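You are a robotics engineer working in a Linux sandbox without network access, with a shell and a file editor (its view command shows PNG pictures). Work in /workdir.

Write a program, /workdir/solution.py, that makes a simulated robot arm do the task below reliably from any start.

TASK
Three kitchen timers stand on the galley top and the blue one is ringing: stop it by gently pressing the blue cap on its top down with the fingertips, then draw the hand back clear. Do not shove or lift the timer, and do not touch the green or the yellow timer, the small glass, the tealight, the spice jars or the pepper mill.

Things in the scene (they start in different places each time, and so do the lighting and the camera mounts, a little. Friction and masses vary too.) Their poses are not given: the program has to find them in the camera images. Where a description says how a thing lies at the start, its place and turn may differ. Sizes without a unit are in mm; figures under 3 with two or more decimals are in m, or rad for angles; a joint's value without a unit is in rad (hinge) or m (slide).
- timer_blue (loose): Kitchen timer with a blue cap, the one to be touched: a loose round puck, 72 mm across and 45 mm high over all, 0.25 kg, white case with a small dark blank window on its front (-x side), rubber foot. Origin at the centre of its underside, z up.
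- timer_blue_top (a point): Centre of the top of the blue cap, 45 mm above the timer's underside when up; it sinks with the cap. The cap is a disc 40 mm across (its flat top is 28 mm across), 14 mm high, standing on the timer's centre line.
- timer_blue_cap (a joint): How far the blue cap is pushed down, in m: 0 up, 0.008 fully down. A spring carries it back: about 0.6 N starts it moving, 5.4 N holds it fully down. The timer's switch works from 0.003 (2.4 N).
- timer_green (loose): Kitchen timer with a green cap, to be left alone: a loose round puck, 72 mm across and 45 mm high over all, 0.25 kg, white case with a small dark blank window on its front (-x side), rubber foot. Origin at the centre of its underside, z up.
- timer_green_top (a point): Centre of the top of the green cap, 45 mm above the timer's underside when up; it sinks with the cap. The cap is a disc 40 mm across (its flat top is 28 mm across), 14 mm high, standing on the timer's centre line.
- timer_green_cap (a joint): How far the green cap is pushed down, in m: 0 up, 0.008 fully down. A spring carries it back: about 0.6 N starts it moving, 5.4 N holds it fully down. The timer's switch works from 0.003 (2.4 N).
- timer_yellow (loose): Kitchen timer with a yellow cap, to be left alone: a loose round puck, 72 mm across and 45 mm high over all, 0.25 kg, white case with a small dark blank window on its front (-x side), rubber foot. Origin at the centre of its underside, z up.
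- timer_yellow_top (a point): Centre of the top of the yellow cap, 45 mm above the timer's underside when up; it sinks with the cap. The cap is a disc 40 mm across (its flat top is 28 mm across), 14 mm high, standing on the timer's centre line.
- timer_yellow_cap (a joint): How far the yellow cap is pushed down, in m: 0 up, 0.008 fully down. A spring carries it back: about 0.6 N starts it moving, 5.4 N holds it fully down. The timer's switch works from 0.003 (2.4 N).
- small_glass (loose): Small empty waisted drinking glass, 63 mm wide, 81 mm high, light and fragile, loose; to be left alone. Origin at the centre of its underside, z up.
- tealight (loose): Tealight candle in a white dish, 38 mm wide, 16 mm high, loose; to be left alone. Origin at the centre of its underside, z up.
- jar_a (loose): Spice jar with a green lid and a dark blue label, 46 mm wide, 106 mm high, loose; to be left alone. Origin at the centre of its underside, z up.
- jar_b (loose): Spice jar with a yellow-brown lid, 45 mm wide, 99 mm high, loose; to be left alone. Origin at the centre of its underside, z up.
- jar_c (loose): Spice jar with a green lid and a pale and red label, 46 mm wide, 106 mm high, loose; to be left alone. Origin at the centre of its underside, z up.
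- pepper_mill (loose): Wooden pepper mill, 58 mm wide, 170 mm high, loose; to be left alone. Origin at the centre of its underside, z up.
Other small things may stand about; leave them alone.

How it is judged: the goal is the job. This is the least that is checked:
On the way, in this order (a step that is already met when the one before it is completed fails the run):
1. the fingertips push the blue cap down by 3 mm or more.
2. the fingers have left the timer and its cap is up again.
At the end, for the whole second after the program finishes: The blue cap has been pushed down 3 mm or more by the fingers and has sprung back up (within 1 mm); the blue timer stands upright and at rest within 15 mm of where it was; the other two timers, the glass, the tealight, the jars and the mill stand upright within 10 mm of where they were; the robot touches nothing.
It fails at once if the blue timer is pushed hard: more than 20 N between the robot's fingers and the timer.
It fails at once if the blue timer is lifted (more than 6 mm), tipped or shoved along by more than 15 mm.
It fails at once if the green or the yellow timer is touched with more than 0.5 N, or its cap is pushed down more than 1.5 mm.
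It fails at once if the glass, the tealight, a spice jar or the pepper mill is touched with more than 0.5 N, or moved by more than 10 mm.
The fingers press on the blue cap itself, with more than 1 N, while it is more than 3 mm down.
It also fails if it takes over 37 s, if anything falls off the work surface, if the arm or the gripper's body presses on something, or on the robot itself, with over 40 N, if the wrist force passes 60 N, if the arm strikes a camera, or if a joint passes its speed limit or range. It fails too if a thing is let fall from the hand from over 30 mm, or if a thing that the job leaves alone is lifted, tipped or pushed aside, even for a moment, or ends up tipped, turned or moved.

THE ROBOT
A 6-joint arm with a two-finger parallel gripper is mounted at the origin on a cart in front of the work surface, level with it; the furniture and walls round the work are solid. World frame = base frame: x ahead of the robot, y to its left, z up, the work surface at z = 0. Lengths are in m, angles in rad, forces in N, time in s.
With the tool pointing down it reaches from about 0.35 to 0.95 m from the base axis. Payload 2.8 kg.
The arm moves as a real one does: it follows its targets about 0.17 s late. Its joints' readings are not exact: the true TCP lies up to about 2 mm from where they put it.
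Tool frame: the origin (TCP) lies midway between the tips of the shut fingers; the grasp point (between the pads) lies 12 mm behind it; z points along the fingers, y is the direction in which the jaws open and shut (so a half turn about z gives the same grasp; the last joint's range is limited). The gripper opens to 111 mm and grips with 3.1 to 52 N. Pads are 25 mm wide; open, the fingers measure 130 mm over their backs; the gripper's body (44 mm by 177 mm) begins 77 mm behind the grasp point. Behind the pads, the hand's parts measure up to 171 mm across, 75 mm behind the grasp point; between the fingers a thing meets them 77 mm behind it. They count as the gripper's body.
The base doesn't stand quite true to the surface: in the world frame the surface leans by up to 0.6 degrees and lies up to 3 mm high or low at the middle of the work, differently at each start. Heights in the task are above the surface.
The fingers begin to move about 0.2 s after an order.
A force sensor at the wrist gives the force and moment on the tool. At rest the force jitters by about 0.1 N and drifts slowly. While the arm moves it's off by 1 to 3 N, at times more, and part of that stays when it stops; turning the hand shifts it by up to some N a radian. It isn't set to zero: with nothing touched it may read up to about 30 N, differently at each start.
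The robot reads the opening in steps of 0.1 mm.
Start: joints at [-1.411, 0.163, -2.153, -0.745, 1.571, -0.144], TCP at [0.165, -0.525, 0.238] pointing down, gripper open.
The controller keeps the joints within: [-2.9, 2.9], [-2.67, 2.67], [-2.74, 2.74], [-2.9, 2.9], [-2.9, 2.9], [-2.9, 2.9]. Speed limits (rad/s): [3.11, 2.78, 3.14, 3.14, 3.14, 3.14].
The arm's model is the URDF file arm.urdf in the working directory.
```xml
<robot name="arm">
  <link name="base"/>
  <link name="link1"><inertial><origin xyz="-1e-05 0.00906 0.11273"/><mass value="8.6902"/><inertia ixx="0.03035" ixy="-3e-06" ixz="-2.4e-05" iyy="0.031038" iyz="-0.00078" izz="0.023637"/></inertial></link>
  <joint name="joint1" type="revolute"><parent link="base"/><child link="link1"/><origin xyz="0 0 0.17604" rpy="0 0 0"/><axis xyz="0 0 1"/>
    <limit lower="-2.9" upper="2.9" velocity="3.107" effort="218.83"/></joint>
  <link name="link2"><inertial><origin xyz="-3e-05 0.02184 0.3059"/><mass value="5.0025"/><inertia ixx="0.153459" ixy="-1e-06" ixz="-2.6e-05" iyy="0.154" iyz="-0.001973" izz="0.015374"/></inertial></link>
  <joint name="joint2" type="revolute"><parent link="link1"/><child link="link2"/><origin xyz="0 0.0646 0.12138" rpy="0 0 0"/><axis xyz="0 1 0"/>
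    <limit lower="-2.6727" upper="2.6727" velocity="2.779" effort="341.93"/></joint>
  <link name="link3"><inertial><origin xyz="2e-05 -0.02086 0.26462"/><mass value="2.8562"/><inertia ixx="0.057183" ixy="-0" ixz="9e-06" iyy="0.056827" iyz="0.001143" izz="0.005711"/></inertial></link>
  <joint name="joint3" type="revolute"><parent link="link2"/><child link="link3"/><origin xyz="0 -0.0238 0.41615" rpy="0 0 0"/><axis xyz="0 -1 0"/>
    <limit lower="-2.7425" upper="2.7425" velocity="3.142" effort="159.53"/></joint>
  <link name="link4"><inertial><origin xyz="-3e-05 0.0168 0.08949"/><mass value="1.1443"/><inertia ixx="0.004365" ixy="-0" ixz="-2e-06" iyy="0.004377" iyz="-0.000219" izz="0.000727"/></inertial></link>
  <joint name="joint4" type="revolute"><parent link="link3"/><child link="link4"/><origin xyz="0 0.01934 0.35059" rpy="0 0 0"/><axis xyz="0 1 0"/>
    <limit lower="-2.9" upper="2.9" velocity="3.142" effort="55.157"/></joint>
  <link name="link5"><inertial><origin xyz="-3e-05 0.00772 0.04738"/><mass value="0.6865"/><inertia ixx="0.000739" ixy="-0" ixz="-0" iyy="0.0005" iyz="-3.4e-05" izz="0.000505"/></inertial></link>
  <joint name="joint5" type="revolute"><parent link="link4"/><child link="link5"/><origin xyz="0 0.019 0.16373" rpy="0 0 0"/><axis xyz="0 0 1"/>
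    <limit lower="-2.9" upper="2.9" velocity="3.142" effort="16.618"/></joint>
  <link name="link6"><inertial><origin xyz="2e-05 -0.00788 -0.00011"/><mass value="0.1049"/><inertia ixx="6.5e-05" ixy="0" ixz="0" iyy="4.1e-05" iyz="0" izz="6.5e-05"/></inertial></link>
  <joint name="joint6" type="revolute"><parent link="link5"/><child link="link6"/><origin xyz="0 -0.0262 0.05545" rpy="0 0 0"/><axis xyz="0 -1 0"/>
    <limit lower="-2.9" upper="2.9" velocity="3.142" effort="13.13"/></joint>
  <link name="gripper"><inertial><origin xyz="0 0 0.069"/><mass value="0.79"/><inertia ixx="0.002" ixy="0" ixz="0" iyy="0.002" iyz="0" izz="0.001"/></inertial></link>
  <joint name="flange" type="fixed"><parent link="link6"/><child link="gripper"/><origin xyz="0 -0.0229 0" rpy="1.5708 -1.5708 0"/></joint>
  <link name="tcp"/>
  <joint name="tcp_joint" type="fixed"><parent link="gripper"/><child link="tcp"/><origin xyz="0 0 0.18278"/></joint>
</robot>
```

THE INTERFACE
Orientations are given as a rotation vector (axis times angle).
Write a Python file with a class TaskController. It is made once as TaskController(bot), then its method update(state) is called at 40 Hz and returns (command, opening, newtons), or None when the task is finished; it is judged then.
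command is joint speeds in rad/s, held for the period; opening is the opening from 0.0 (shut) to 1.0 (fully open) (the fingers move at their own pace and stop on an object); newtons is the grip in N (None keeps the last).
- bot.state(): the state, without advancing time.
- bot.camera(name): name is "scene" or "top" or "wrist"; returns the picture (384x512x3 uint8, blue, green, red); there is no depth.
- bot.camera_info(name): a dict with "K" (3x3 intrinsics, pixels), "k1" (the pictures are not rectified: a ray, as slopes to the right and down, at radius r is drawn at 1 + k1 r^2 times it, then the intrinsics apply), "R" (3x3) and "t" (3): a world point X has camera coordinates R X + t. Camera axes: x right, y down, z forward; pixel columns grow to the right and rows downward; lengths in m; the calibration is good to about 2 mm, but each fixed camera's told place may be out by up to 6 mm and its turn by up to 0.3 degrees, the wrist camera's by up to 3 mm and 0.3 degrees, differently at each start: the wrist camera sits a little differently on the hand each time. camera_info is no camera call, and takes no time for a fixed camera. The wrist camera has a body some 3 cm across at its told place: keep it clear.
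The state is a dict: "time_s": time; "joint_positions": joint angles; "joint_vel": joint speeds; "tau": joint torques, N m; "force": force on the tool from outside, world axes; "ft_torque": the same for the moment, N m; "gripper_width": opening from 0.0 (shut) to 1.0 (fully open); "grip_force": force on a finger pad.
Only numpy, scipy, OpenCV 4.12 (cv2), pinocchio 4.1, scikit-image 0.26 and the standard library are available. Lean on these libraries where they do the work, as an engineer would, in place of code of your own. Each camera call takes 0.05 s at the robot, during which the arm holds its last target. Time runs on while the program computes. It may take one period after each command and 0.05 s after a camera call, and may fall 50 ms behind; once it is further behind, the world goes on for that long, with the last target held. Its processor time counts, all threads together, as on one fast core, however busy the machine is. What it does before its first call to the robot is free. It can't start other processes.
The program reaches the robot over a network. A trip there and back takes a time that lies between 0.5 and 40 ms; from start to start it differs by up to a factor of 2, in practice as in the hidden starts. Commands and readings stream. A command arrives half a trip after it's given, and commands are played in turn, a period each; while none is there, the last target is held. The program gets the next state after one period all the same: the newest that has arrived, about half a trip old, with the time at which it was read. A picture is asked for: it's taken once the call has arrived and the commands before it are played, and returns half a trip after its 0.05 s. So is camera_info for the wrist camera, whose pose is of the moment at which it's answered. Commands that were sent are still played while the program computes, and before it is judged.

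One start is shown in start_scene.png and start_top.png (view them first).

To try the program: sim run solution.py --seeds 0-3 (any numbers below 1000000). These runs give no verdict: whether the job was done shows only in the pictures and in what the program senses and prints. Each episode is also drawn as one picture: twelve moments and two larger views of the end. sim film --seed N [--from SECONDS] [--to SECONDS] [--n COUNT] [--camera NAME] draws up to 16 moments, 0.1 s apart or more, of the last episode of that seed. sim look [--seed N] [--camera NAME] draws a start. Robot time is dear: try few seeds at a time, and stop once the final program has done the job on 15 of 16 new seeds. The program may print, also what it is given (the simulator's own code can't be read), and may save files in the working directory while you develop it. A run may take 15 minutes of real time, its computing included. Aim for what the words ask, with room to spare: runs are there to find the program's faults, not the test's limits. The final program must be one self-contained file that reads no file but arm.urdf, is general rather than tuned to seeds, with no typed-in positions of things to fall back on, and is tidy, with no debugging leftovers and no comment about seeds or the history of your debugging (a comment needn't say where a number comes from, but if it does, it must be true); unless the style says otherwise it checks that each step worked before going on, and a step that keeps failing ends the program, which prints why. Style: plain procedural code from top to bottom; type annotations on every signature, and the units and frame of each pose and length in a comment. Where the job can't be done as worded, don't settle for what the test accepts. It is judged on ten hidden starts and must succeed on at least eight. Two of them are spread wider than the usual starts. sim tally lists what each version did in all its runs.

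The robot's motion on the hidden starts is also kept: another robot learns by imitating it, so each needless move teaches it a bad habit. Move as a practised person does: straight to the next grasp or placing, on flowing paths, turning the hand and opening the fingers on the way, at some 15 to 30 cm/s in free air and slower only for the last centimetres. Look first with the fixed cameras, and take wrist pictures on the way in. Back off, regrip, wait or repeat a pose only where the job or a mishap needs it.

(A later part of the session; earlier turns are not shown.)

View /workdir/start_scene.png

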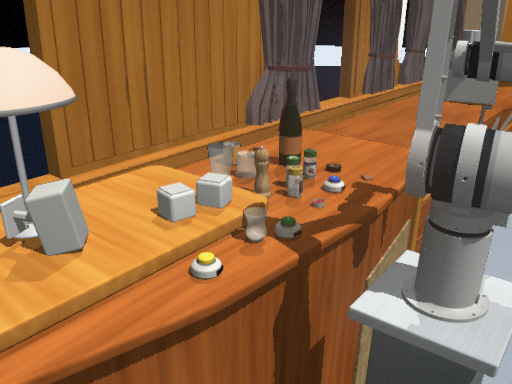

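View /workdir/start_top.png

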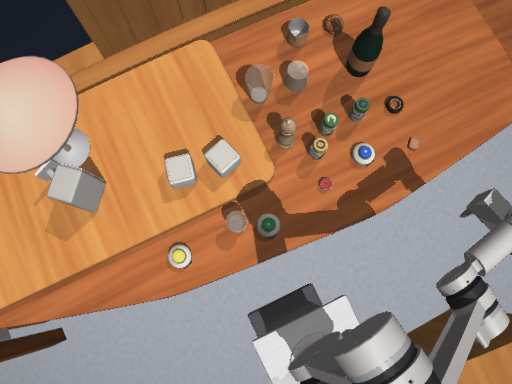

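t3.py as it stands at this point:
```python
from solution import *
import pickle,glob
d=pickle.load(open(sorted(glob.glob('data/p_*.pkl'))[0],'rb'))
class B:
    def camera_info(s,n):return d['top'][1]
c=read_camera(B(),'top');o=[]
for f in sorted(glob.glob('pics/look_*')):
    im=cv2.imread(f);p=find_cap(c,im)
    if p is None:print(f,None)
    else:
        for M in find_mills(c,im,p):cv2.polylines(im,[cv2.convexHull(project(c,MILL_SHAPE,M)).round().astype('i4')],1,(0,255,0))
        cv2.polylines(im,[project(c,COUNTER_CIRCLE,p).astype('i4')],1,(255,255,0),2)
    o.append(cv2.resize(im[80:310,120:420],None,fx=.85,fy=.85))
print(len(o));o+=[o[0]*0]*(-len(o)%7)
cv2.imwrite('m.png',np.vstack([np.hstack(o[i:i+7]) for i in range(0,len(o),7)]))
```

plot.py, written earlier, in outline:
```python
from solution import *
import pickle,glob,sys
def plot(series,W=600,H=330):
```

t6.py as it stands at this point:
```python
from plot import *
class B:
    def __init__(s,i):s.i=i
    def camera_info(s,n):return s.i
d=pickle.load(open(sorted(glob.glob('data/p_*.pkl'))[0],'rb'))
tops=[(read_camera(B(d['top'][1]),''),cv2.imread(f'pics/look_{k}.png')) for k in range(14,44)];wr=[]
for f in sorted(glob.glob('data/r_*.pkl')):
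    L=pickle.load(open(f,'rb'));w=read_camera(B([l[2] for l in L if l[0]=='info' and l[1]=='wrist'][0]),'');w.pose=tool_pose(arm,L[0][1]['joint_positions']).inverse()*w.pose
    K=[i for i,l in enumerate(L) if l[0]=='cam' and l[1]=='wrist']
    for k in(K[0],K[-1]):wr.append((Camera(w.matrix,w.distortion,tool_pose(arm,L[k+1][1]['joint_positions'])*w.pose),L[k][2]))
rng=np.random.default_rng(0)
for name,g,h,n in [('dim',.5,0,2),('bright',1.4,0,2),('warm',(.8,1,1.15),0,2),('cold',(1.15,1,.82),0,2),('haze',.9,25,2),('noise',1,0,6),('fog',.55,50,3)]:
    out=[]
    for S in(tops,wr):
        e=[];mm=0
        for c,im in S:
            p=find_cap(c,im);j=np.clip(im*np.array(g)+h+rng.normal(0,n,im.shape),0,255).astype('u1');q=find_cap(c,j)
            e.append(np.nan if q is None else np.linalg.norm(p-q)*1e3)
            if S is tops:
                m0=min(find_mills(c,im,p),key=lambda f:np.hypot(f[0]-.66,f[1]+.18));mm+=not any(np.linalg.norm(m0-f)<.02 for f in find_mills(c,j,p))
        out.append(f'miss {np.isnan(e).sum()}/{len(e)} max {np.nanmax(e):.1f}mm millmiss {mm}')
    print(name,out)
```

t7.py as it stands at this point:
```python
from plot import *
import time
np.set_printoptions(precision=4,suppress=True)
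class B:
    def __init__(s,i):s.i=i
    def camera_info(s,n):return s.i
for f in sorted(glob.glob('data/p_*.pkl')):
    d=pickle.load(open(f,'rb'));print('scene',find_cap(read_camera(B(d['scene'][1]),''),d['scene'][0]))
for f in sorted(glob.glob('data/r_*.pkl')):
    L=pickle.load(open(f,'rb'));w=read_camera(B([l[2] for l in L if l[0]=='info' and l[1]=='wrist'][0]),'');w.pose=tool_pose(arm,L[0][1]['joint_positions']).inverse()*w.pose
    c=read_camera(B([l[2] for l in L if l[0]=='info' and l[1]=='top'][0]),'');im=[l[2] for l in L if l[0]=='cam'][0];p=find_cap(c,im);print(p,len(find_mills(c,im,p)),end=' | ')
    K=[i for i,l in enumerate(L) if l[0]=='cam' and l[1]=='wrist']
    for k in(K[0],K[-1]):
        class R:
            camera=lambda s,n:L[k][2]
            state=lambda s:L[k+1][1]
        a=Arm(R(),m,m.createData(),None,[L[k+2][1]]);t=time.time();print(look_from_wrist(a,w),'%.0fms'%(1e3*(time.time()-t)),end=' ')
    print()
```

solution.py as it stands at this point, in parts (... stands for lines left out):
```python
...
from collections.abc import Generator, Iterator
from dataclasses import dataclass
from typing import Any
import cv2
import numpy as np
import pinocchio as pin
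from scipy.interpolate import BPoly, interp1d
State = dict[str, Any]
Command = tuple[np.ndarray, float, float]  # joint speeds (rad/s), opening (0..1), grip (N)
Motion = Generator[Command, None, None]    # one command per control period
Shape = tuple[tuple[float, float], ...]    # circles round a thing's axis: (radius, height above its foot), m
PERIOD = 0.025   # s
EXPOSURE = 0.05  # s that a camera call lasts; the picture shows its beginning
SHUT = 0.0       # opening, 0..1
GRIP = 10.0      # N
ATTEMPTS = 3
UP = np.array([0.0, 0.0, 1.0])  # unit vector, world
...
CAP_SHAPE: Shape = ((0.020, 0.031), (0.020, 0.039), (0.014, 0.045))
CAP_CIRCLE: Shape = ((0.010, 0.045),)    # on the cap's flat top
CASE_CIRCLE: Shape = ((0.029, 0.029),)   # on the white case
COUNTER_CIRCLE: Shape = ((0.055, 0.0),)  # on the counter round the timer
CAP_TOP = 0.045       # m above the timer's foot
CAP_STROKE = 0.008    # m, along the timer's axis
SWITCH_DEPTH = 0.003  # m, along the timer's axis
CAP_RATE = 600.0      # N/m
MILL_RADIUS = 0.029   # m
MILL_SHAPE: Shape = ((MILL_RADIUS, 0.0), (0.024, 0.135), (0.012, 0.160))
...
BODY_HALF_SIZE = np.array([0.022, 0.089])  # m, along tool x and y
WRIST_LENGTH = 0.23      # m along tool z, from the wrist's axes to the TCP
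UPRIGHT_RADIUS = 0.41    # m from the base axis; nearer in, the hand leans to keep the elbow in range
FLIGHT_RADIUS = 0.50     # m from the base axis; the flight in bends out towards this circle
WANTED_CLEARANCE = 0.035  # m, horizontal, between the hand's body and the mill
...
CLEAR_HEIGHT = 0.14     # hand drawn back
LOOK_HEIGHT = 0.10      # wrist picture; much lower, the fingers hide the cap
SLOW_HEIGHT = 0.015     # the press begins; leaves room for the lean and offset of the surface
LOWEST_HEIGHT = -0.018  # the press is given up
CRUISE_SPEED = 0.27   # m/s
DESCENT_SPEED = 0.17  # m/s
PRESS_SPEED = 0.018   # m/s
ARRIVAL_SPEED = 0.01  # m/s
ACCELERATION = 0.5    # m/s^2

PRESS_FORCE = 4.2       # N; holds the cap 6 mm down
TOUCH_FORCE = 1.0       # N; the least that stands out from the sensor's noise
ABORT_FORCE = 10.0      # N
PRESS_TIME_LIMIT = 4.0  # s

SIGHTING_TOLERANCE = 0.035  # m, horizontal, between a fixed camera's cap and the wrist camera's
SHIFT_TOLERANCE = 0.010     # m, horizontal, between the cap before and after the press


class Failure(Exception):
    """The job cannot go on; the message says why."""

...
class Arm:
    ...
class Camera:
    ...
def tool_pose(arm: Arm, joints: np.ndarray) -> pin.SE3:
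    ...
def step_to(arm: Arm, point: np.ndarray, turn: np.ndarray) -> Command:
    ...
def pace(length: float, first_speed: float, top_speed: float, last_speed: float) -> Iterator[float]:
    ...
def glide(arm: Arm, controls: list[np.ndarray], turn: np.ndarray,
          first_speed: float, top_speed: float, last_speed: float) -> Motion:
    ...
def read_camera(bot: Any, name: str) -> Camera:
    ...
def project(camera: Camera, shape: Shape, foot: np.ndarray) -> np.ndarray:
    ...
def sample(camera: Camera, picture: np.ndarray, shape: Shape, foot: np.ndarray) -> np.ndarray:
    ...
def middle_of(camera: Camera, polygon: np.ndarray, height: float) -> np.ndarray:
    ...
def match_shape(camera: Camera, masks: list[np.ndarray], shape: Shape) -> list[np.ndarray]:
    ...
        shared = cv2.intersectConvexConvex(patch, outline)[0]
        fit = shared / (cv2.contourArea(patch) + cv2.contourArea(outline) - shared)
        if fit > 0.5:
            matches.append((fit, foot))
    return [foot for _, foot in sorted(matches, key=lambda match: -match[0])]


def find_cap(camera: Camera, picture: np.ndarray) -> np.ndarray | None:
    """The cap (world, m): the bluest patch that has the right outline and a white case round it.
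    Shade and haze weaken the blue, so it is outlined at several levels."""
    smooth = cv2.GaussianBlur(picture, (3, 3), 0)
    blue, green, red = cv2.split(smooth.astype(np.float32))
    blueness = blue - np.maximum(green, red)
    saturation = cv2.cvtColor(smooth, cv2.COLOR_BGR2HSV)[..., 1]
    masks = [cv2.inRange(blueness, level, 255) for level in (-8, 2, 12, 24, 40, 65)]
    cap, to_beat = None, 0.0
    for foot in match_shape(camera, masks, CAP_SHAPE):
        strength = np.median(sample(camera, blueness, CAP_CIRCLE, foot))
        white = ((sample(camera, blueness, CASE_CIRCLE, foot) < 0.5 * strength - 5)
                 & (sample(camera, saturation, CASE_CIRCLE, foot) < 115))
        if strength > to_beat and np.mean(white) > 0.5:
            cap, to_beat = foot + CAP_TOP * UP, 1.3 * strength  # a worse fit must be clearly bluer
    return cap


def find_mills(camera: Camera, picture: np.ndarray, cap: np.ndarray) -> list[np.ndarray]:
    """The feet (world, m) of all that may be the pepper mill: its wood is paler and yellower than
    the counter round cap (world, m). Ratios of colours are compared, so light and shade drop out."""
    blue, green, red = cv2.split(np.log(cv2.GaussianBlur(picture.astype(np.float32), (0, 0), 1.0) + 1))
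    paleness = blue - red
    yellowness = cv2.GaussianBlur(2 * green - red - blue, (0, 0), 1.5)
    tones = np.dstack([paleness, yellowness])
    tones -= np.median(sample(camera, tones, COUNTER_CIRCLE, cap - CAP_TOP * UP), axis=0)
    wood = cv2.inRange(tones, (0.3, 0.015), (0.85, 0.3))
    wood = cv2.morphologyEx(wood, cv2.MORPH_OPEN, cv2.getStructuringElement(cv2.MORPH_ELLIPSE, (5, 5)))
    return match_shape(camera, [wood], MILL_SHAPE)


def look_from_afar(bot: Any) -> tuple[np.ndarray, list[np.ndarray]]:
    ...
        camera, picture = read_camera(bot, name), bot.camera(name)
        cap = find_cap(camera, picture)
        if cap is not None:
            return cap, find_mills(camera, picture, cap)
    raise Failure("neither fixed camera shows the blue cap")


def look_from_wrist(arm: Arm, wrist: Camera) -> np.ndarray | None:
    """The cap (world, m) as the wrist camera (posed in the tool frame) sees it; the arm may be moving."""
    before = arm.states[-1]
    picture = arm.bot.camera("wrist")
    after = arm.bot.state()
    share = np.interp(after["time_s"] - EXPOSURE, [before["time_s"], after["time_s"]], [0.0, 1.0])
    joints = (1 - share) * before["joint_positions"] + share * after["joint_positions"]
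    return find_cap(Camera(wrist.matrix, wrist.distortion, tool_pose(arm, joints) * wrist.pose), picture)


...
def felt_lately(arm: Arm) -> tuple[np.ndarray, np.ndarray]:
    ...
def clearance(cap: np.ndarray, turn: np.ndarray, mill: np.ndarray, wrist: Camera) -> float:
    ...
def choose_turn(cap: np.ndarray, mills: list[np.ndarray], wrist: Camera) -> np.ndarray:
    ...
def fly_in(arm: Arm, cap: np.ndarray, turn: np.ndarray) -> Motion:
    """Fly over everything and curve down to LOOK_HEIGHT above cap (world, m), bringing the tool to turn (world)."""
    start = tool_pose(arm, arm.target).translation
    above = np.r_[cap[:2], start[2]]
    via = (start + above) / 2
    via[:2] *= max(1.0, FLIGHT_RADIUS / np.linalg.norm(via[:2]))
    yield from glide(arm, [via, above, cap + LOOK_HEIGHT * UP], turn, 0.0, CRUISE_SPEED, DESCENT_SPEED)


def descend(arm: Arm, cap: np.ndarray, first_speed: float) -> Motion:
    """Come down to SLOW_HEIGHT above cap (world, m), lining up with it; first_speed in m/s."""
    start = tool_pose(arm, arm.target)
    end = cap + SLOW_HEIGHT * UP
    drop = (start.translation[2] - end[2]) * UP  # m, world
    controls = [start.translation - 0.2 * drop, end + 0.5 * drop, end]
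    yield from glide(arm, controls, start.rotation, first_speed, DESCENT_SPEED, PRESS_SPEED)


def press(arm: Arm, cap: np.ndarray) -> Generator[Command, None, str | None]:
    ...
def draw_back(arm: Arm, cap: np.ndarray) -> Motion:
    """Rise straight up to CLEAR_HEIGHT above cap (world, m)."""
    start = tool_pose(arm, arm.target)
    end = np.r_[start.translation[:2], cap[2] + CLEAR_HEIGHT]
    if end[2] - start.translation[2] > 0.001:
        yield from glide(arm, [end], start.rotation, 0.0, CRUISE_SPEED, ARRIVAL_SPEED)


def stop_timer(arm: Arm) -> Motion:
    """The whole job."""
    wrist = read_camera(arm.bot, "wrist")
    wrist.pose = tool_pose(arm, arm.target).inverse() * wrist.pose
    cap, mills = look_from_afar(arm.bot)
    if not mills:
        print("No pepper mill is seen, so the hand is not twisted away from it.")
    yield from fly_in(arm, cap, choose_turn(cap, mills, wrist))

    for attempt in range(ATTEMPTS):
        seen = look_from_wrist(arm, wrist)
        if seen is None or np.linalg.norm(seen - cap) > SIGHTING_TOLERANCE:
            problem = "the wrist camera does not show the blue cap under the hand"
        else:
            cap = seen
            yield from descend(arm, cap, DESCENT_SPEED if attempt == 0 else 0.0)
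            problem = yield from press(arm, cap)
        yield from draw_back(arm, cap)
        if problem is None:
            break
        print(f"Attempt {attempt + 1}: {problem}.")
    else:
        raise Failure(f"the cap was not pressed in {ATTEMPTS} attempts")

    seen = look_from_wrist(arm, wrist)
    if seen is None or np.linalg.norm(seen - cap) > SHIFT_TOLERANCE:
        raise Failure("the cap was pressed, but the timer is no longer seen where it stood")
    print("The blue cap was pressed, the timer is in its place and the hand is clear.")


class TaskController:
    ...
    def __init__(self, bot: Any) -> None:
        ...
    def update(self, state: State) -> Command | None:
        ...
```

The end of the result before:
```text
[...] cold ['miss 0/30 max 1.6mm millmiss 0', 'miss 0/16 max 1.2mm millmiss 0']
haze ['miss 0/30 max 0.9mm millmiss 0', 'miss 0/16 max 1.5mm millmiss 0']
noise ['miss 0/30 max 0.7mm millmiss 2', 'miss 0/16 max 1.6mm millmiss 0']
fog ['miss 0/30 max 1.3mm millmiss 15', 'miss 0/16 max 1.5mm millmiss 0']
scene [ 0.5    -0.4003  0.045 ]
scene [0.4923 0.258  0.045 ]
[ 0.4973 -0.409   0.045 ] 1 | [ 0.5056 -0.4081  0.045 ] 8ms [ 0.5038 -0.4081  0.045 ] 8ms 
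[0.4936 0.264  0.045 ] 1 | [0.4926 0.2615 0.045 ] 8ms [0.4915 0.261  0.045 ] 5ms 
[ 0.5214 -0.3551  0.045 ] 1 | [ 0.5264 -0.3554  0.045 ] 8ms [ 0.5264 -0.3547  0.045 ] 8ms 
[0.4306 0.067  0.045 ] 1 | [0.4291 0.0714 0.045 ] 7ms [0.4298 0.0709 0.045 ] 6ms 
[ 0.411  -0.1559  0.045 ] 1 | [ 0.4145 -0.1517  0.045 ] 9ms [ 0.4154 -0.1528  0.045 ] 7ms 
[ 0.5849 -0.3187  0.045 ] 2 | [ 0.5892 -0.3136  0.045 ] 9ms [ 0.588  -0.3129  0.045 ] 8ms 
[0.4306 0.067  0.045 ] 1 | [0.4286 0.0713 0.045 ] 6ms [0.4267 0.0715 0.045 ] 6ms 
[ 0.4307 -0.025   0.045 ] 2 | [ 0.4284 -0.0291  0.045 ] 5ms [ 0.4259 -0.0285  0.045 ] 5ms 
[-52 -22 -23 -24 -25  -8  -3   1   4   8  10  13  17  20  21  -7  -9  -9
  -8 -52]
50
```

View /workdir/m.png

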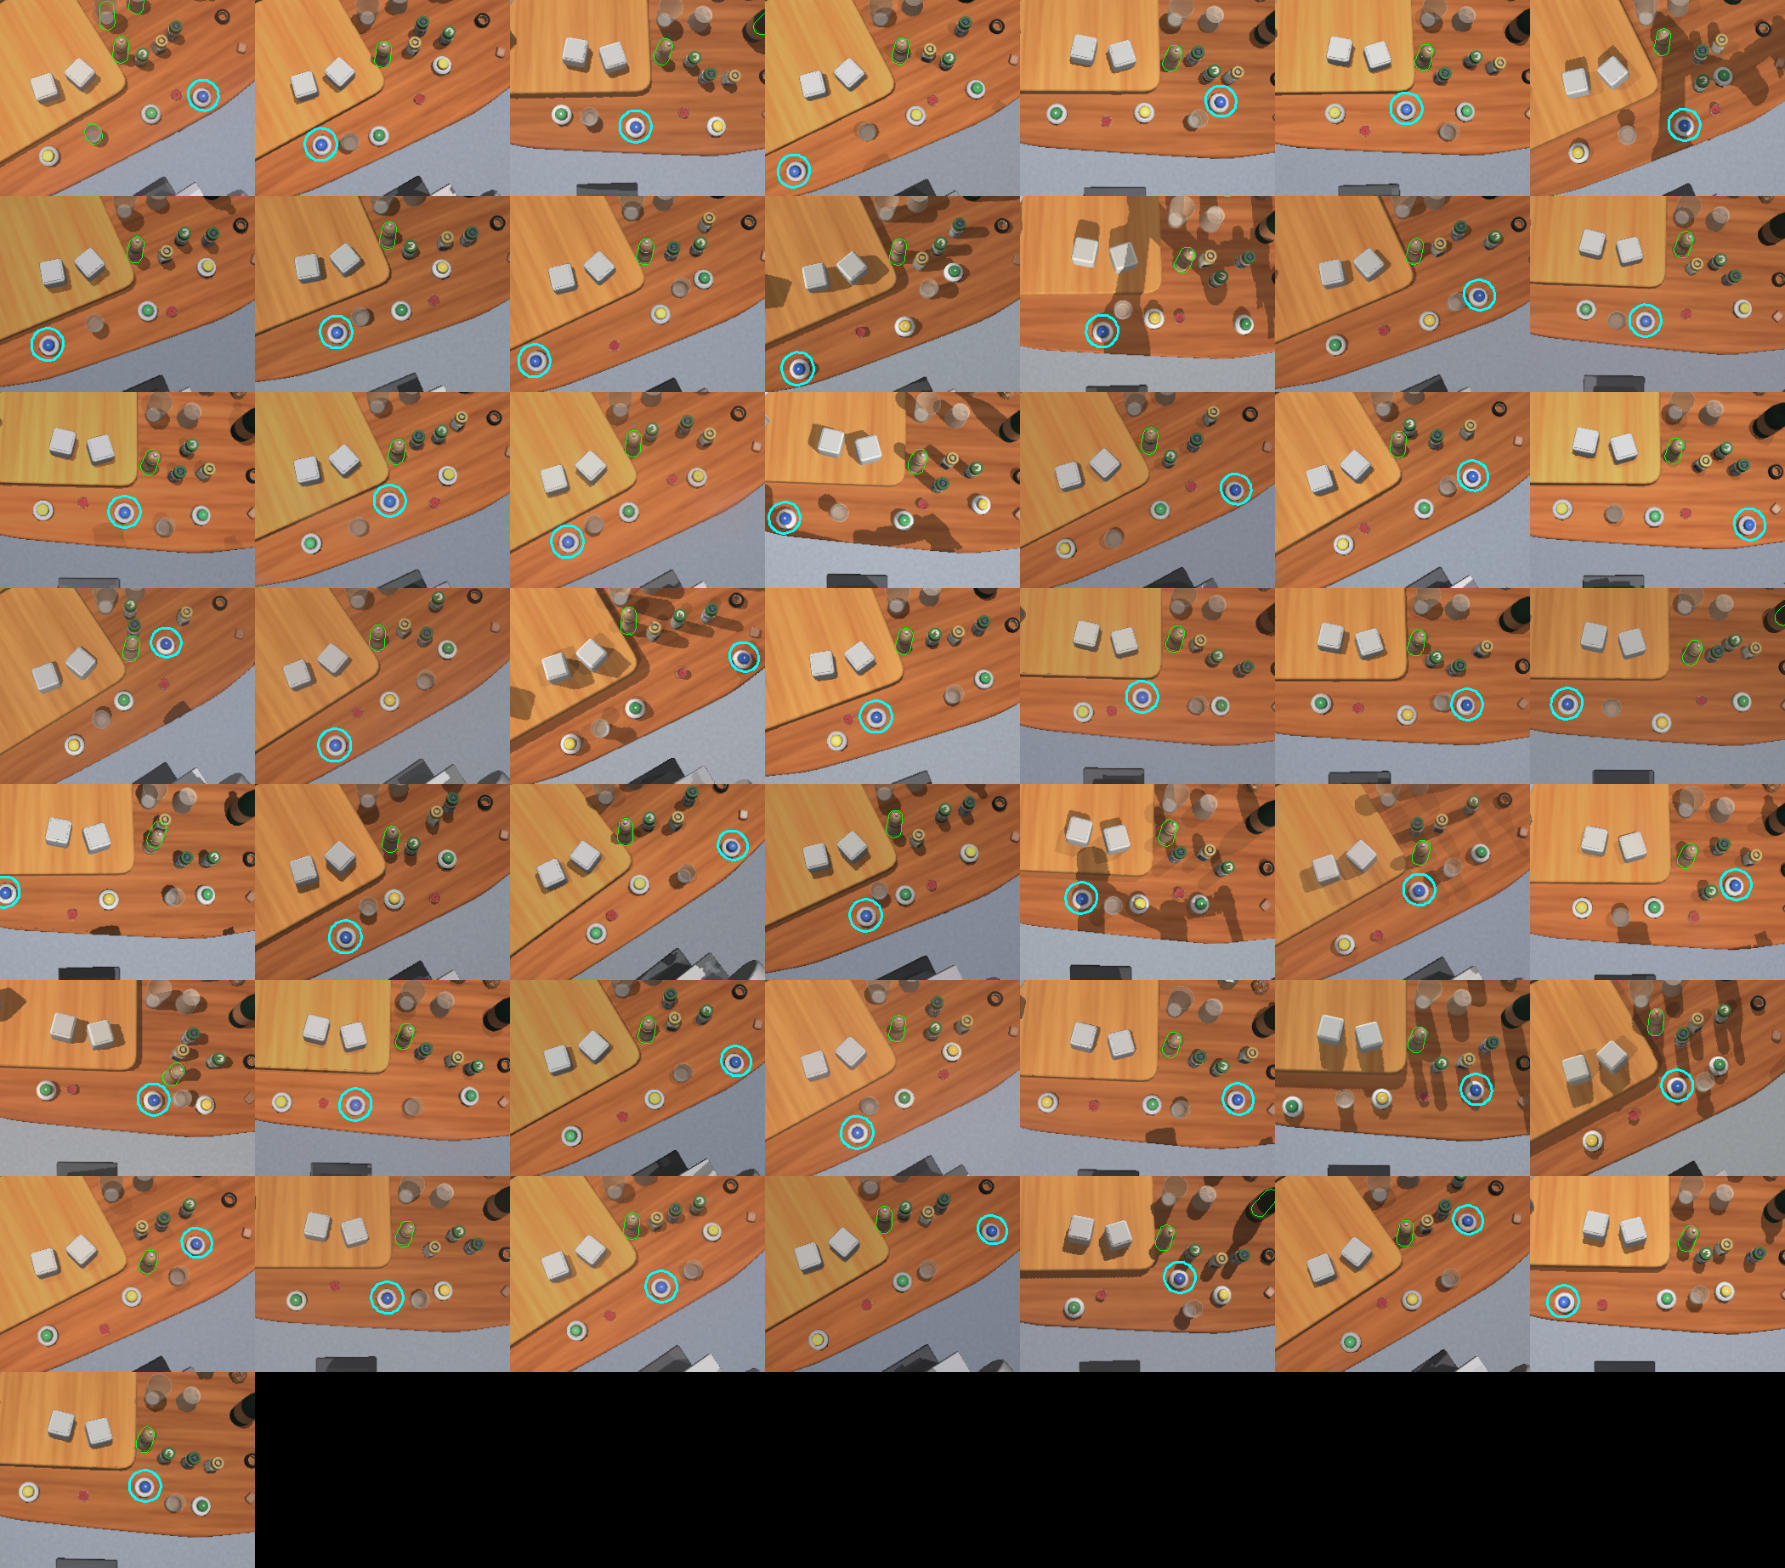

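```bash
cd /workdir; python3 - <<'E'
s=open('solution.py').read()
a=s.index("def find_cap");b=s.index("def find_mills")
s=s[:a]+'''def find_cap(camera: Camera, picture: np.ndarray, expected: np.ndarray | None = None) -> np.ndarray | None:
    """The cap (world, m): the bluest patch that has the right outline and a white case round it.
    Shade and haze weaken the blue, so it is outlined at several levels. If the cap is expected at a
    point (world, m), only patches near it count, and they need only be bluer than their case."""
    smooth = cv2.GaussianBlur(picture, (3, 3), 0)
    blue, green, red = cv2.split(smooth.astype(np.float32))
    blueness = blue - np.maximum(green, red)
    saturation = cv2.cvtColor(smooth, cv2.COLOR_BGR2HSV)[..., 1]
    masks = [cv2.inRange(blueness, level, 255) for level in (-28, -18, -8, 2, 12, 24, 40, 65)]
    cap, to_beat = None, 0.0 if expected is None else -np.inf
    for foot in match_shape(camera, masks, CAP_SHAPE):
        if expected is not None and np.linalg.norm(foot[:2] - expected[:2]) > SIGHTING_TOLERANCE:
            continue
        strength = np.median(sample(camera, blueness, CAP_CIRCLE, foot))
        white = ((sample(camera, blueness, CASE_CIRCLE, foot) < strength - 10)
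                 & (sample(camera, saturation, CASE_CIRCLE, foot) < 125))
        if strength > to_beat and np.mean(white) > 0.5:
            cap, to_beat = foot + CAP_TOP * UP, strength + 15  # a worse fit must be clearly bluer
    return cap


'''+s[b:]
s=s.replace('''def look_from_wrist(arm: Arm, wrist: Camera) -> np.ndarray | None:
    """The cap (world, m) as the wrist camera (posed in the tool frame) sees it; the arm may be moving."""''','''def look_from_wrist(arm: Arm, wrist: Camera, expected: np.ndarray) -> np.ndarray | None:
    """The cap (world, m) near expected (world, m), as the wrist camera (posed in the tool frame)
    sees it; the arm may be moving."""''')
s=s.replace("""    return find_cap(Camera(wrist.matrix, wrist.distortion, tool_pose(arm, joints) * wrist.pose), picture)""","""    camera = Camera(wrist.matrix, wrist.distortion, tool_pose(arm, joints) * wrist.pose)
    return find_cap(camera, picture, expected)""")
a=s.index("        seen = look_from_wrist(arm, wrist)");b=s.index("        yield from draw_back(arm, cap)")
s=s[:a]+'''        seen = look_from_wrist(arm, wrist, cap)
        if seen is None:
            print("The wrist camera cannot make out the cap, so the hand feels for it where it was last seen.")
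        else:
            cap = seen
        yield from descend(arm, cap, DESCENT_SPEED if attempt == 0 else 0.0)
        problem = yield from press(arm, cap)
'''+s[b:]
s=s.replace("look_from_wrist(arm, wrist)\n","look_from_wrist(arm, wrist, cap)\n").replace("but the timer is no longer seen where it stood","but the wrist camera does not show the timer where it stood")
s=s.replace("""    if end[2] - start.translation[2] > 0.001:
        yield from""","""    yield from""")
s=s.replace("SIGHTING_TOLERANCE = 0.035  # m, horizontal, between a fixed camera's cap and the wrist camera's","SIGHTING_TOLERANCE = 0.030  # m, horizontal, between the cap as expected and as the wrist camera sees it")
open('solution.py','w').write(s)
E
sed -i 's/q=find_cap(c,j)/q=find_cap(c,j,None if S is tops else p)/' t6.py; sed -i 's/look_from_wrist(a,w)/look_from_wrist(a,w,p)/' t7.py; python3 t6.py; python3 t7.py
cp m.png m_prev.png; python3 t3.py; python3 -c "
import cv2,numpy as np
print('changed px',(cv2.absdiff(cv2.imread('m.png'),cv2.imread('m_prev.png')).max(-1)>40).sum())"
cat solution.py shim.py > dev.py; sim run dev.py --seeds 133,135,2000; sim film --seed 135 --from 2.6 --to 5.6 --n 6 --camera wrist;sim film --seed 135 --from 2.6 --to 5.6 --n 6 --camera scene; sim tally
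```

```text
dim ['miss 0/30 max 1.4mm millmiss 1', 'miss 0/16 max 1.5mm millmiss 0']
bright ['miss 0/30 max 0.8mm millmiss 9', 'miss 0/16 max 0.6mm millmiss 0']
warm ['miss 0/30 max 1.9mm millmiss 0', 'miss 0/16 max 1.2mm millmiss 0']
cold ['miss 0/30 max 1.6mm millmiss 0', 'miss 0/16 max 1.2mm millmiss 0']
haze ['miss 0/30 max 0.9mm millmiss 0', 'miss 0/16 max 1.5mm millmiss 0']
noise ['miss 0/30 max 0.7mm millmiss 2', 'miss 0/16 max 1.6mm millmiss 0']
fog ['miss 0/30 max 1.3mm millmiss 15', 'miss 0/16 max 1.5mm millmiss 0']
scene [ 0.5    -0.4003  0.045 ]
scene [0.4923 0.258  0.045 ]
[ 0.4973 -0.409   0.045 ] 1 | [ 0.5056 -0.4081  0.045 ] 11ms [ 0.5038 -0.4081  0.045 ] 9ms 
[0.4936 0.264  0.045 ] 1 | [0.4926 0.2615 0.045 ] 8ms [0.4915 0.261  0.045 ] 5ms 
[ 0.5214 -0.3551  0.045 ] 1 | [ 0.5264 -0.3554  0.045 ] 10ms [ 0.5264 -0.3547  0.045 ] 9ms 
[0.4306 0.067  0.045 ] 1 | [0.4291 0.0714 0.045 ] 8ms [0.4298 0.0709 0.045 ] 7ms 
[ 0.411  -0.1559  0.045 ] 1 | [ 0.4145 -0.1517  0.045 ] 11ms [ 0.4154 -0.1528  0.045 ] 10ms 
[ 0.5849 -0.3187  0.045 ] 2 | [ 0.5892 -0.3136  0.045 ] 9ms [ 0.588  -0.3129  0.045 ] 9ms 
[0.4306 0.067  0.045 ] 1 | [0.4286 0.0713 0.045 ] 7ms [0.4267 0.0715 0.045 ] 7ms 
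[ 0.4307 -0.025   0.045 ] 2 | [ 0.4284 -0.0291  0.045 ] 6ms [ 0.4259 -0.0285  0.045 ] 7ms 
50
changed px 0
seed 133: ran (7.47 s)
  peaks (forces smoothed over 0.04 s; joint_speed as a share of its limit): {'wrist_N': 4.37, 'joint_speed': 0.31}
  printed:
    find_cap [0.4837, -0.1179, 0.045]
    find_mills [[0.5936, -0.1897, 0.0]]
    find_cap [0.4824, -0.1193, 0.045]
    force 3.88 travel 0.0057 z 0.0375 t 4.9667
    find_cap [0.4829, -0.1192, 0.045]
    The blue cap was pressed, the timer is in its place and the hand is clear.
seed 135: ran (7.19 s)
  peaks (forces smoothed over 0.04 s; joint_speed as a share of its limit): {'wrist_N': 4.67, 'joint_speed': 0.3}
  printed:
    find_cap [0.4554, -0.2073, 0.045]
    find_mills [[0.548, -0.2737, 0.0]]
    find_cap [0.4574, -0.2016, 0.045]
    force 3.86 travel 0.0058 z 0.038 t 4.6833
    find_cap [0.4572, -0.2018, 0.045]
    The blue cap was pressed, the timer is in its place and the hand is clear.
seed 2000: ran (7.52 s)
  peaks (forces smoothed over 0.04 s; joint_speed as a share of its limit): {'wrist_N': 4.65, 'joint_speed': 0.41}
  printed:
    find_cap [0.4307, -0.025, 0.045]
    find_mills [[0.7051, -0.2125, -0.0], [0.8461, -0.3359, 0.0]]
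    find_cap [0.4283, -0.0287, 0.045]
    force 3.89 travel 0.0053 z 0.0403 t 5.0
    find_cap [0.4276, -0.0287, 0.045]
    The blue cap was pressed, the timer is in its place and the hand is clear.
seed 133 drawn, picture: /workdir/pics/film_21_133.png
seed 135 drawn, picture: /workdir/pics/film_21_135.png
seed 2000 drawn, picture: /workdir/pics/film_21_2000.png
3 run
picture: /workdir/pics/part_2_135.png
picture: /workdir/pics/part_3_135.png
version 1, probe.py: 2 runs, on seeds 11-12; peak wrist force 0 N, highest fall 0 mm, largest shift of a thing to be left alone 0 mm
version 2, dev.py: 2 runs, on seeds 11-12; peak wrist force 4 N, highest fall 0 mm, largest shift of a thing to be left alone 0 mm
version 3, dev.py: 4 runs, on seeds 104,106,111,121; peak wrist force 5 N, highest fall 0 mm, largest shift of a thing to be left alone 2 mm
version 4, dev.py: 1 runs, on seeds 111; peak wrist force 4 N, highest fall 0 mm, largest shift of a thing to be left alone 2 mm
version 5, solution.py: 8 runs, on seeds 2000-2007; peak wrist force 5 N, highest fall 0 mm, largest shift of a thing to be left alone 2 mm
version 6, dev.py: 1 runs, on seeds 2000; peak wrist force 4 N, highest fall 0 mm, largest shift of a thing to be left alone 2 mm
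version 7, dev.py: 3 runs, on seeds 133,135,2000; peak wrist force 5 N, highest fall 0 mm, largest shift of a thing to be left alone 1 mm
The program as it stands hasn't run.
```

```bash
cd /workdir; cat > t8.py <<'E'
from plot import *
fs=sorted(glob.glob('data/r_*.pkl'))
L=pickle.load(open(fs[6],'rb'));I=[l[2] for l in L if l[0]=='cam' and l[1]=='wrist'];a,b=I[-2:]
g=lambda x:cv2.cvtColor(x,cv2.COLOR_BGR2GRAY).astype('f4')
mask=np.zeros(a.shape[:2],'u1');mask[:215]=1;mask[120:,225:335]=0
W=cv2.findTransformECC(g(a),g(b),np.eye(2,3,dtype='f4'),cv2.MOTION_EUCLIDEAN,(3,100,1e-6),mask,5)[1];print(W)
b2=cv2.warpAffine(b,W,(512,384),flags=cv2.INTER_LINEAR|cv2.WARP_INVERSE_MAP)
cv2.imwrite('m.png',np.hstack([a,b2,np.clip(cv2.absdiff(a,b2)*3.,0,255).astype('u1')]))
for f in fs:
    L=pickle.load(open(f,'rb'));T=[l for l in L if l[0]=='tick']
    p=np.array([tool_pose(arm,l[1]['joint_positions']).translation for l in T]);k=p[:,2]<p[:,2].min()+.0065
    print('xy wander in contact mm',(np.ptp(p[k,:2],axis=0)*1e3).round(1),'net',((p[k][-1]-p[k][0])[:2]*1e3).round(1))
E
python3 t8.py
```

View /workdir/m.png

View /workdir/pics/part_2_135.png

```text
[[ 9.99999762e-01 -6.85215869e-04  1.27759285e+01]
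 [ 6.85215869e-04  9.99999762e-01  5.78916979e+00]]
xy wander in contact mm [0.5 0.5] net [-0.3  0.3]
xy wander in contact mm [0.7 0.5] net [-0.2 -0.5]
xy wander in contact mm [0.7 0.6] net [-0.7  0.6]
xy wander in contact mm [1.7 0.8] net [ 0.5 -0.8]
xy wander in contact mm [1.6 1.8] net [ 0.9 -1.4]
xy wander in contact mm [1.  0.7] net [-1.   0.7]
xy wander in contact mm [2.6 0. ] net [-2.4  0. ]
xy wander in contact mm [1.8 0.5] net [-1.8  0.5]
xy wander in contact mm [0.6 1.3] net [-0.4 -0.8]
xy wander in contact mm [1.5 0.4] net [ 0.2 -0.1]
xy wander in contact mm [1.5 0.6] net [ 0.3 -0.2]
```

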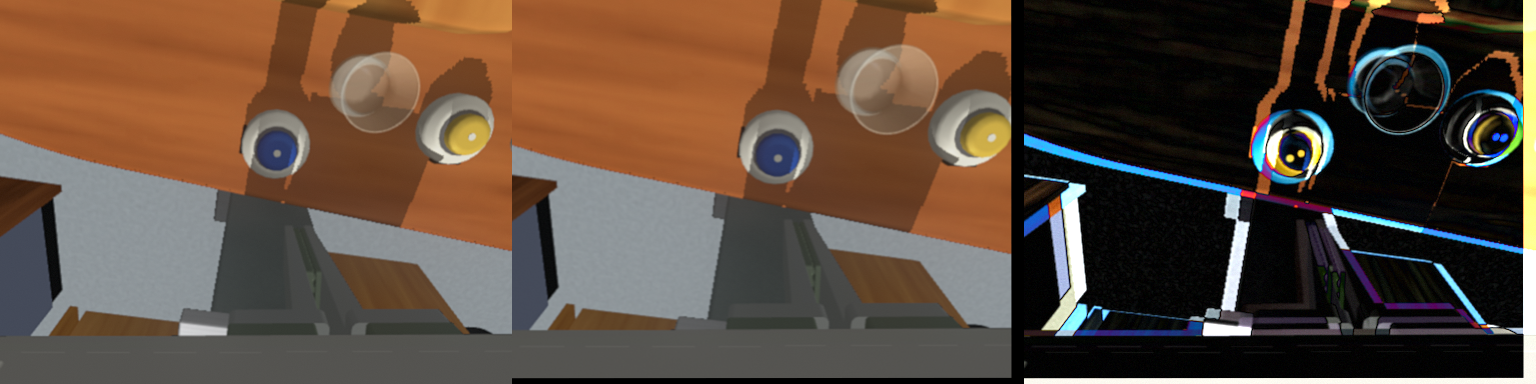

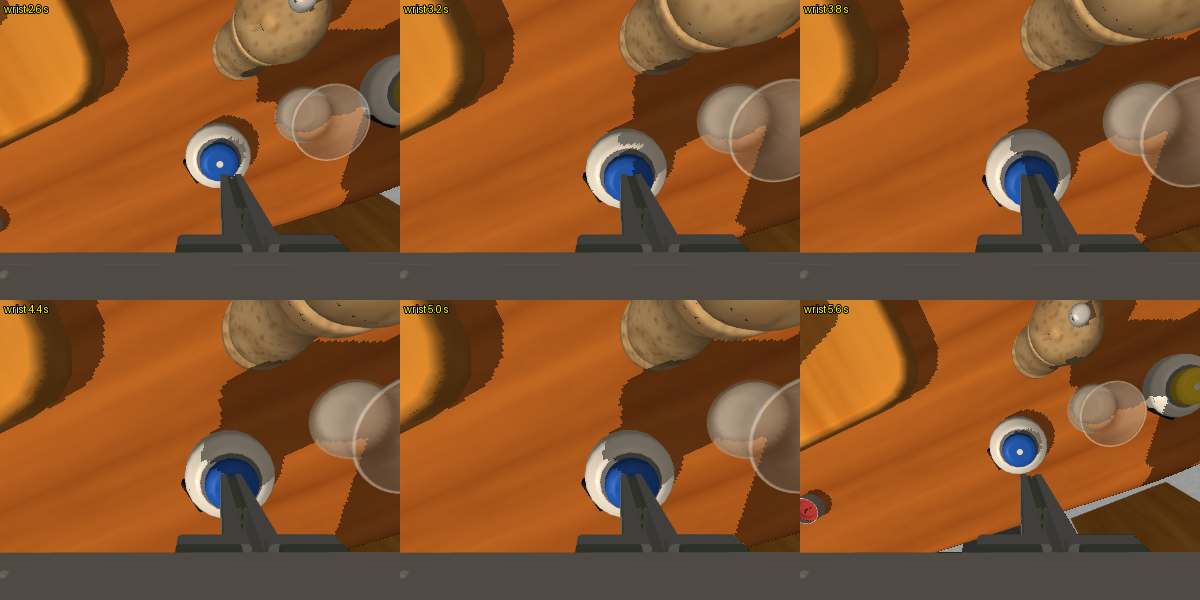

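```bash
cd /workdir; sim run solution.py --seeds 3000-3015 | grep -v drawn; sim tally | tail -3; awk 'length>120' solution.py; sed -n '285,400p' solution.py
```

```text
seed 3000: ran (6.57 s)
  peaks (forces smoothed over 0.04 s; joint_speed as a share of its limit): {'wrist_N': 4.42, 'joint_speed': 0.22}
  printed:
    The blue cap was pressed, the timer is in its place and the hand is clear.
seed 3001: ran (6.97 s)
  peaks (forces smoothed over 0.04 s; joint_speed as a share of its limit): {'wrist_N': 5.03, 'joint_speed': 0.19}
  printed:
    The blue cap was pressed, the timer is in its place and the hand is clear.
seed 3002: ran (7.17 s)
  peaks (forces smoothed over 0.04 s; joint_speed as a share of its limit): {'wrist_N': 4.82, 'joint_speed': 0.2}
  printed:
    The blue cap was pressed, the timer is in its place and the hand is clear.
seed 3003: ran (7.14 s)
  peaks (forces smoothed over 0.04 s; joint_speed as a share of its limit): {'wrist_N': 4.54, 'joint_speed': 0.34}
  printed:
    The blue cap was pressed, the timer is in its place and the hand is clear.
seed 3004: ran (8.54 s)
  peaks (forces smoothed over 0.04 s; joint_speed as a share of its limit): {'wrist_N': 4.68, 'joint_speed': 0.26}
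  printed:
    The blue cap was pressed, the timer is in its place and the hand is clear.
seed 3005: ran (6.87 s)
  peaks (forces smoothed over 0.04 s; joint_speed as a share of its limit): {'wrist_N': 4.21, 'joint_speed': 0.24}
  printed:
    The blue cap was pressed, the timer is in its place and the hand is clear.
seed 3006: ran (6.99 s)
  peaks (forces smoothed over 0.04 s; joint_speed as a share of its limit): {'wrist_N': 4.72, 'joint_speed': 0.19}
  printed:
    The blue cap was pressed, the timer is in its place and the hand is clear.
seed 3007: ran (8.23 s)
  peaks (forces smoothed over 0.04 s; joint_speed as a share of its limit): {'wrist_N': 4.42, 'joint_speed': 0.31}
  printed:
    The blue cap was pressed, the timer is in its place and the hand is clear.
seed 3008: ran (8.39 s)
  peaks (forces smoothed over 0.04 s; joint_speed as a share of its limit): {'wrist_N': 4.18, 'joint_speed': 0.3}
  printed:
    The blue cap was pressed, the timer is in its place and the hand is clear.
seed 3009: ran (9.17 s)
  peaks (forces smoothed over 0.04 s; joint_speed as a share of its limit): {'wrist_N': 4.86, 'joint_speed': 0.22}
  printed:
    The blue cap was pressed, the timer is in its place and the hand is clear.
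seed 3010: ran (8.5 s)
  peaks (forces smoothed over 0.04 s; joint_speed as a share of its limit): {'wrist_N': 4.58, 'joint_speed': 0.32}
  printed:
    The blue cap was pressed, the timer is in its place and the hand is clear.
seed 3011: ran (6.52 s)
  peaks (forces smoothed over 0.04 s; joint_speed as a share of its limit): {'wrist_N': 4.36, 'joint_speed': 0.28}
  printed:
    The blue cap was pressed, the timer is in its place and the hand is clear.
seed 3012: ran (6.54 s)
  peaks (forces smoothed over 0.04 s; joint_speed as a share of its limit): {'wrist_N': 4.55, 'joint_speed': 0.23}
  printed:
    The blue cap was pressed, the timer is in its place and the hand is clear.
seed 3013: ran (7.37 s)
  peaks (forces smoothed over 0.04 s; joint_speed as a share of its limit): {'wrist_N': 4.39, 'joint_speed': 0.41}
  printed:
    The blue cap was pressed, the timer is in its place and the hand is clear.
seed 3014: ran (9.12 s)
  peaks (forces smoothed over 0.04 s; joint_speed as a share of its limit): {'wrist_N': 4.9, 'joint_speed': 0.22}
  printed:
    The blue cap was pressed, the timer is in its place and the hand is clear.
seed 3015: ran (8.27 s)
  peaks (forces smoothed over 0.04 s; joint_speed as a share of its limit): {'wrist_N': 4.59, 'joint_speed': 0.29}
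  printed:
    The blue cap was pressed, the timer is in its place and the hand is clear.
16 run
version 6, dev.py: 1 runs, on seeds 2000; peak wrist force 4 N, highest fall 0 mm, largest shift of a thing to be left alone 2 mm
version 7, dev.py: 3 runs, on seeds 133,135,2000; peak wrist force 5 N, highest fall 0 mm, largest shift of a thing to be left alone 1 mm
version 8, solution.py as it stands: 16 runs, on seeds 3000-3015; peak wrist force 5 N, highest fall 0 mm, largest shift of a thing to be left alone 2 mm

# ---------------------------------------------------------------- the steps

def fly_in(arm: Arm, cap: np.ndarray, turn: np.ndarray) -> Motion:
    """Fly over everything and curve down to LOOK_HEIGHT above cap (world, m), bringing the tool to turn (world)."""
    start = tool_pose(arm, arm.target).translation
    above = np.r_[cap[:2], start[2]]
    via = (start + above) / 2
    via[:2] *= max(1.0, FLIGHT_RADIUS / np.linalg.norm(via[:2]))
    yield from glide(arm, [via, above, cap + LOOK_HEIGHT * UP], turn, 0.0, CRUISE_SPEED, DESCENT_SPEED)


def descend(arm: Arm, cap: np.ndarray, first_speed: float) -> Motion:
    """Come down to SLOW_HEIGHT above cap (world, m), lining up with it; first_speed in m/s."""
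    start = tool_pose(arm, arm.target)
    end = cap + SLOW_HEIGHT * UP
    drop = (start.translation[2] - end[2]) * UP  # m, world
    controls = [start.translation - 0.2 * drop, end + 0.5 * drop, end]
    yield from glide(arm, controls, start.rotation, first_speed, DESCENT_SPEED, PRESS_SPEED)


def press(arm: Arm, cap: np.ndarray) -> Generator[Command, None, str | None]:
    """Push down on cap (world, m) with PRESS_FORCE. Returns what went wrong, or None."""
    start = tool_pose(arm, arm.target)
    point = start.translation
    for _ in range(round(PRESS_TIME_LIMIT / PERIOD)):
        heights, forces = felt_lately(arm)
        if forces[-1] > ABORT_FORCE:
            return "the fingers met something hard"
        if np.mean(forces[-8:]) > 0.9 * PRESS_FORCE:
            travel = heights[forces < TOUCH_FORCE][-1] - heights[-1]  # m down since the touch
            return None if travel > SWITCH_DEPTH else f"the cap gave way by only {1000 * travel:.1f} mm"
        if heights[-1] < cap[2] + LOWEST_HEIGHT:
            return "the fingers did not meet the cap"
        # The arm lags its target, so ease towards the height at which the spring will give PRESS_FORCE.
        goal = heights[-1] - (PRESS_FORCE - forces[-1]) / CAP_RATE  # world z, m
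        point = point - np.clip(0.3 * (point[2] - goal), 0.0, PRESS_SPEED * PERIOD) * UP
        yield step_to(arm, point, start.rotation)
    return "the force on the cap did not build up in time"


def draw_back(arm: Arm, cap: np.ndarray) -> Motion:
    """Rise straight up to CLEAR_HEIGHT above cap (world, m)."""
    start = tool_pose(arm, arm.target)
    end = np.r_[start.translation[:2], cap[2] + CLEAR_HEIGHT]
    yield from glide(arm, [end], start.rotation, 0.0, CRUISE_SPEED, ARRIVAL_SPEED)


def stop_timer(arm: Arm) -> Motion:
    """The whole job."""
    wrist = read_camera(arm.bot, "wrist")
    wrist.pose = tool_pose(arm, arm.target).inverse() * wrist.pose
    cap, mills = look_from_afar(arm.bot)
    if not mills:
        print("No pepper mill is seen, so the hand is not twisted away from it.")
    yield from fly_in(arm, cap, choose_turn(cap, mills, wrist))

    for attempt in range(ATTEMPTS):
        seen = look_from_wrist(arm, wrist, cap)
        if seen is None:
            print("The wrist camera cannot make out the cap, so the hand feels for it where it was last seen.")
        else:
            cap = seen
        yield from descend(arm, cap, DESCENT_SPEED if attempt == 0 else 0.0)
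        problem = yield from press(arm, cap)
        yield from draw_back(arm, cap)
        if problem is None:
            break
        print(f"Attempt {attempt + 1}: {problem}.")
    else:
        raise Failure(f"the cap was not pressed in {ATTEMPTS} attempts")

    seen = look_from_wrist(arm, wrist, cap)
    if seen is None or np.linalg.norm(seen - cap) > SHIFT_TOLERANCE:
        raise Failure("the cap was pressed, but the wrist camera does not show the timer where it stood")
    print("The blue cap was pressed, the timer is in its place and the hand is clear.")


class TaskController:
    """Plays stop_timer, one command per call."""

    def __init__(self, bot: Any) -> None:
        model = pin.buildModelFromUrdf("arm.urdf")
        state = bot.state()
        self.arm = Arm(bot, model, model.createData(), np.array(state["joint_positions"]), [state])
        self.commands = stop_timer(self.arm)

    def update(self, state: State) -> Command | None:
        self.arm.states.append(state)
        try:
            return next(self.commands, None)
        except Failure as failure:
            print(f"Stopped: {failure}.")
            return None
```

```bash
cd /workdir; python3 -c "
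import cv2,glob,numpy as np
o=[cv2.resize(cv2.imread(f)[675:,:600],(440,330)) for f in sorted(glob.glob('pics/film_*_30[01]?.png'))]
cv2.imwrite('m.png',np.vstack([np.hstack(o[i:i+4]) for i in range(0,16,4)]))"; mkdir -p scratch; mv t?.py an.py plot.py probe.py shim.py dev.py data old w.png m_prev.png scratch/; rm -rf __pycache__; ls
```

View /workdir/m.png

```text
arm.urdf
m.png
pics
scratch
solution.py
start_scene.png
start_top.png
```

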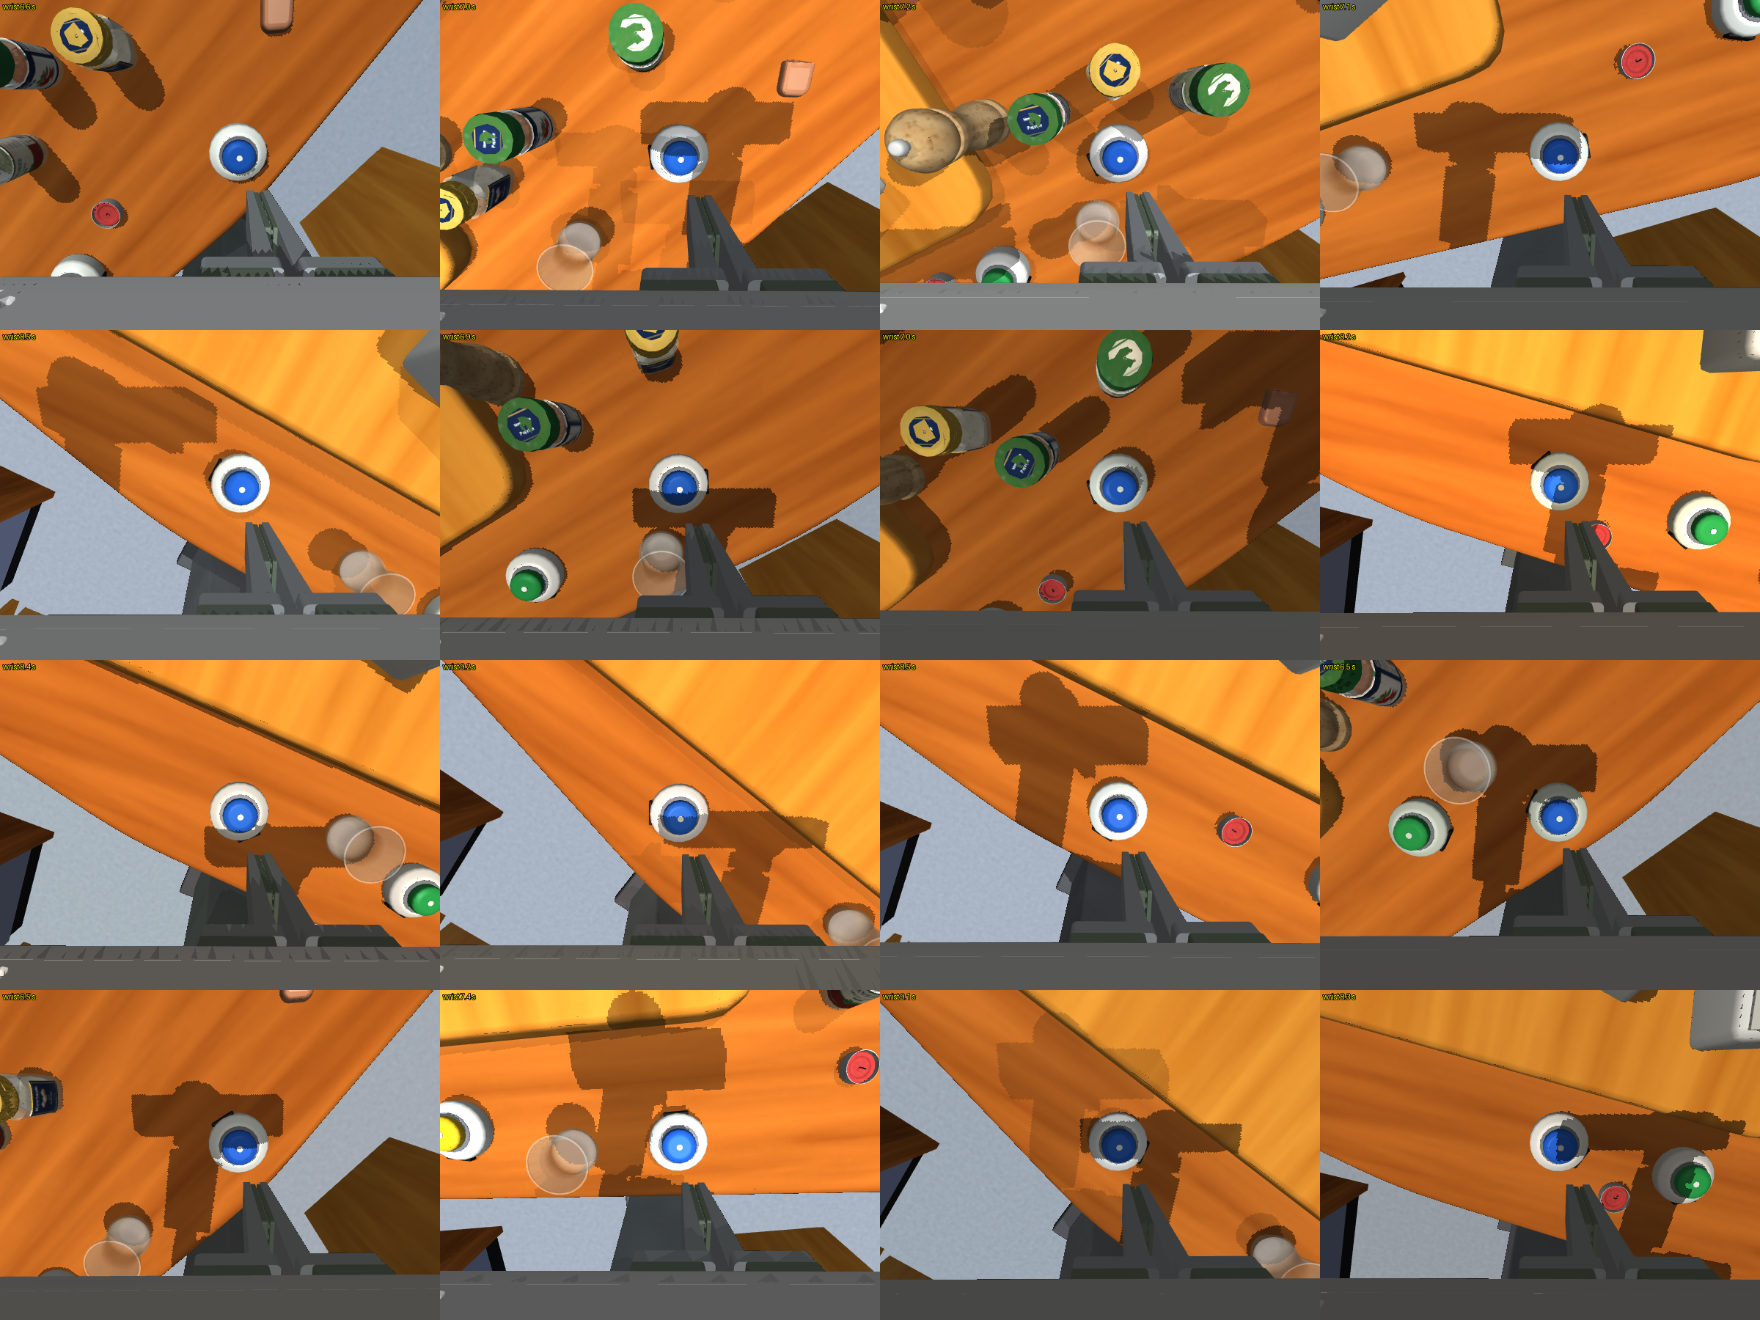

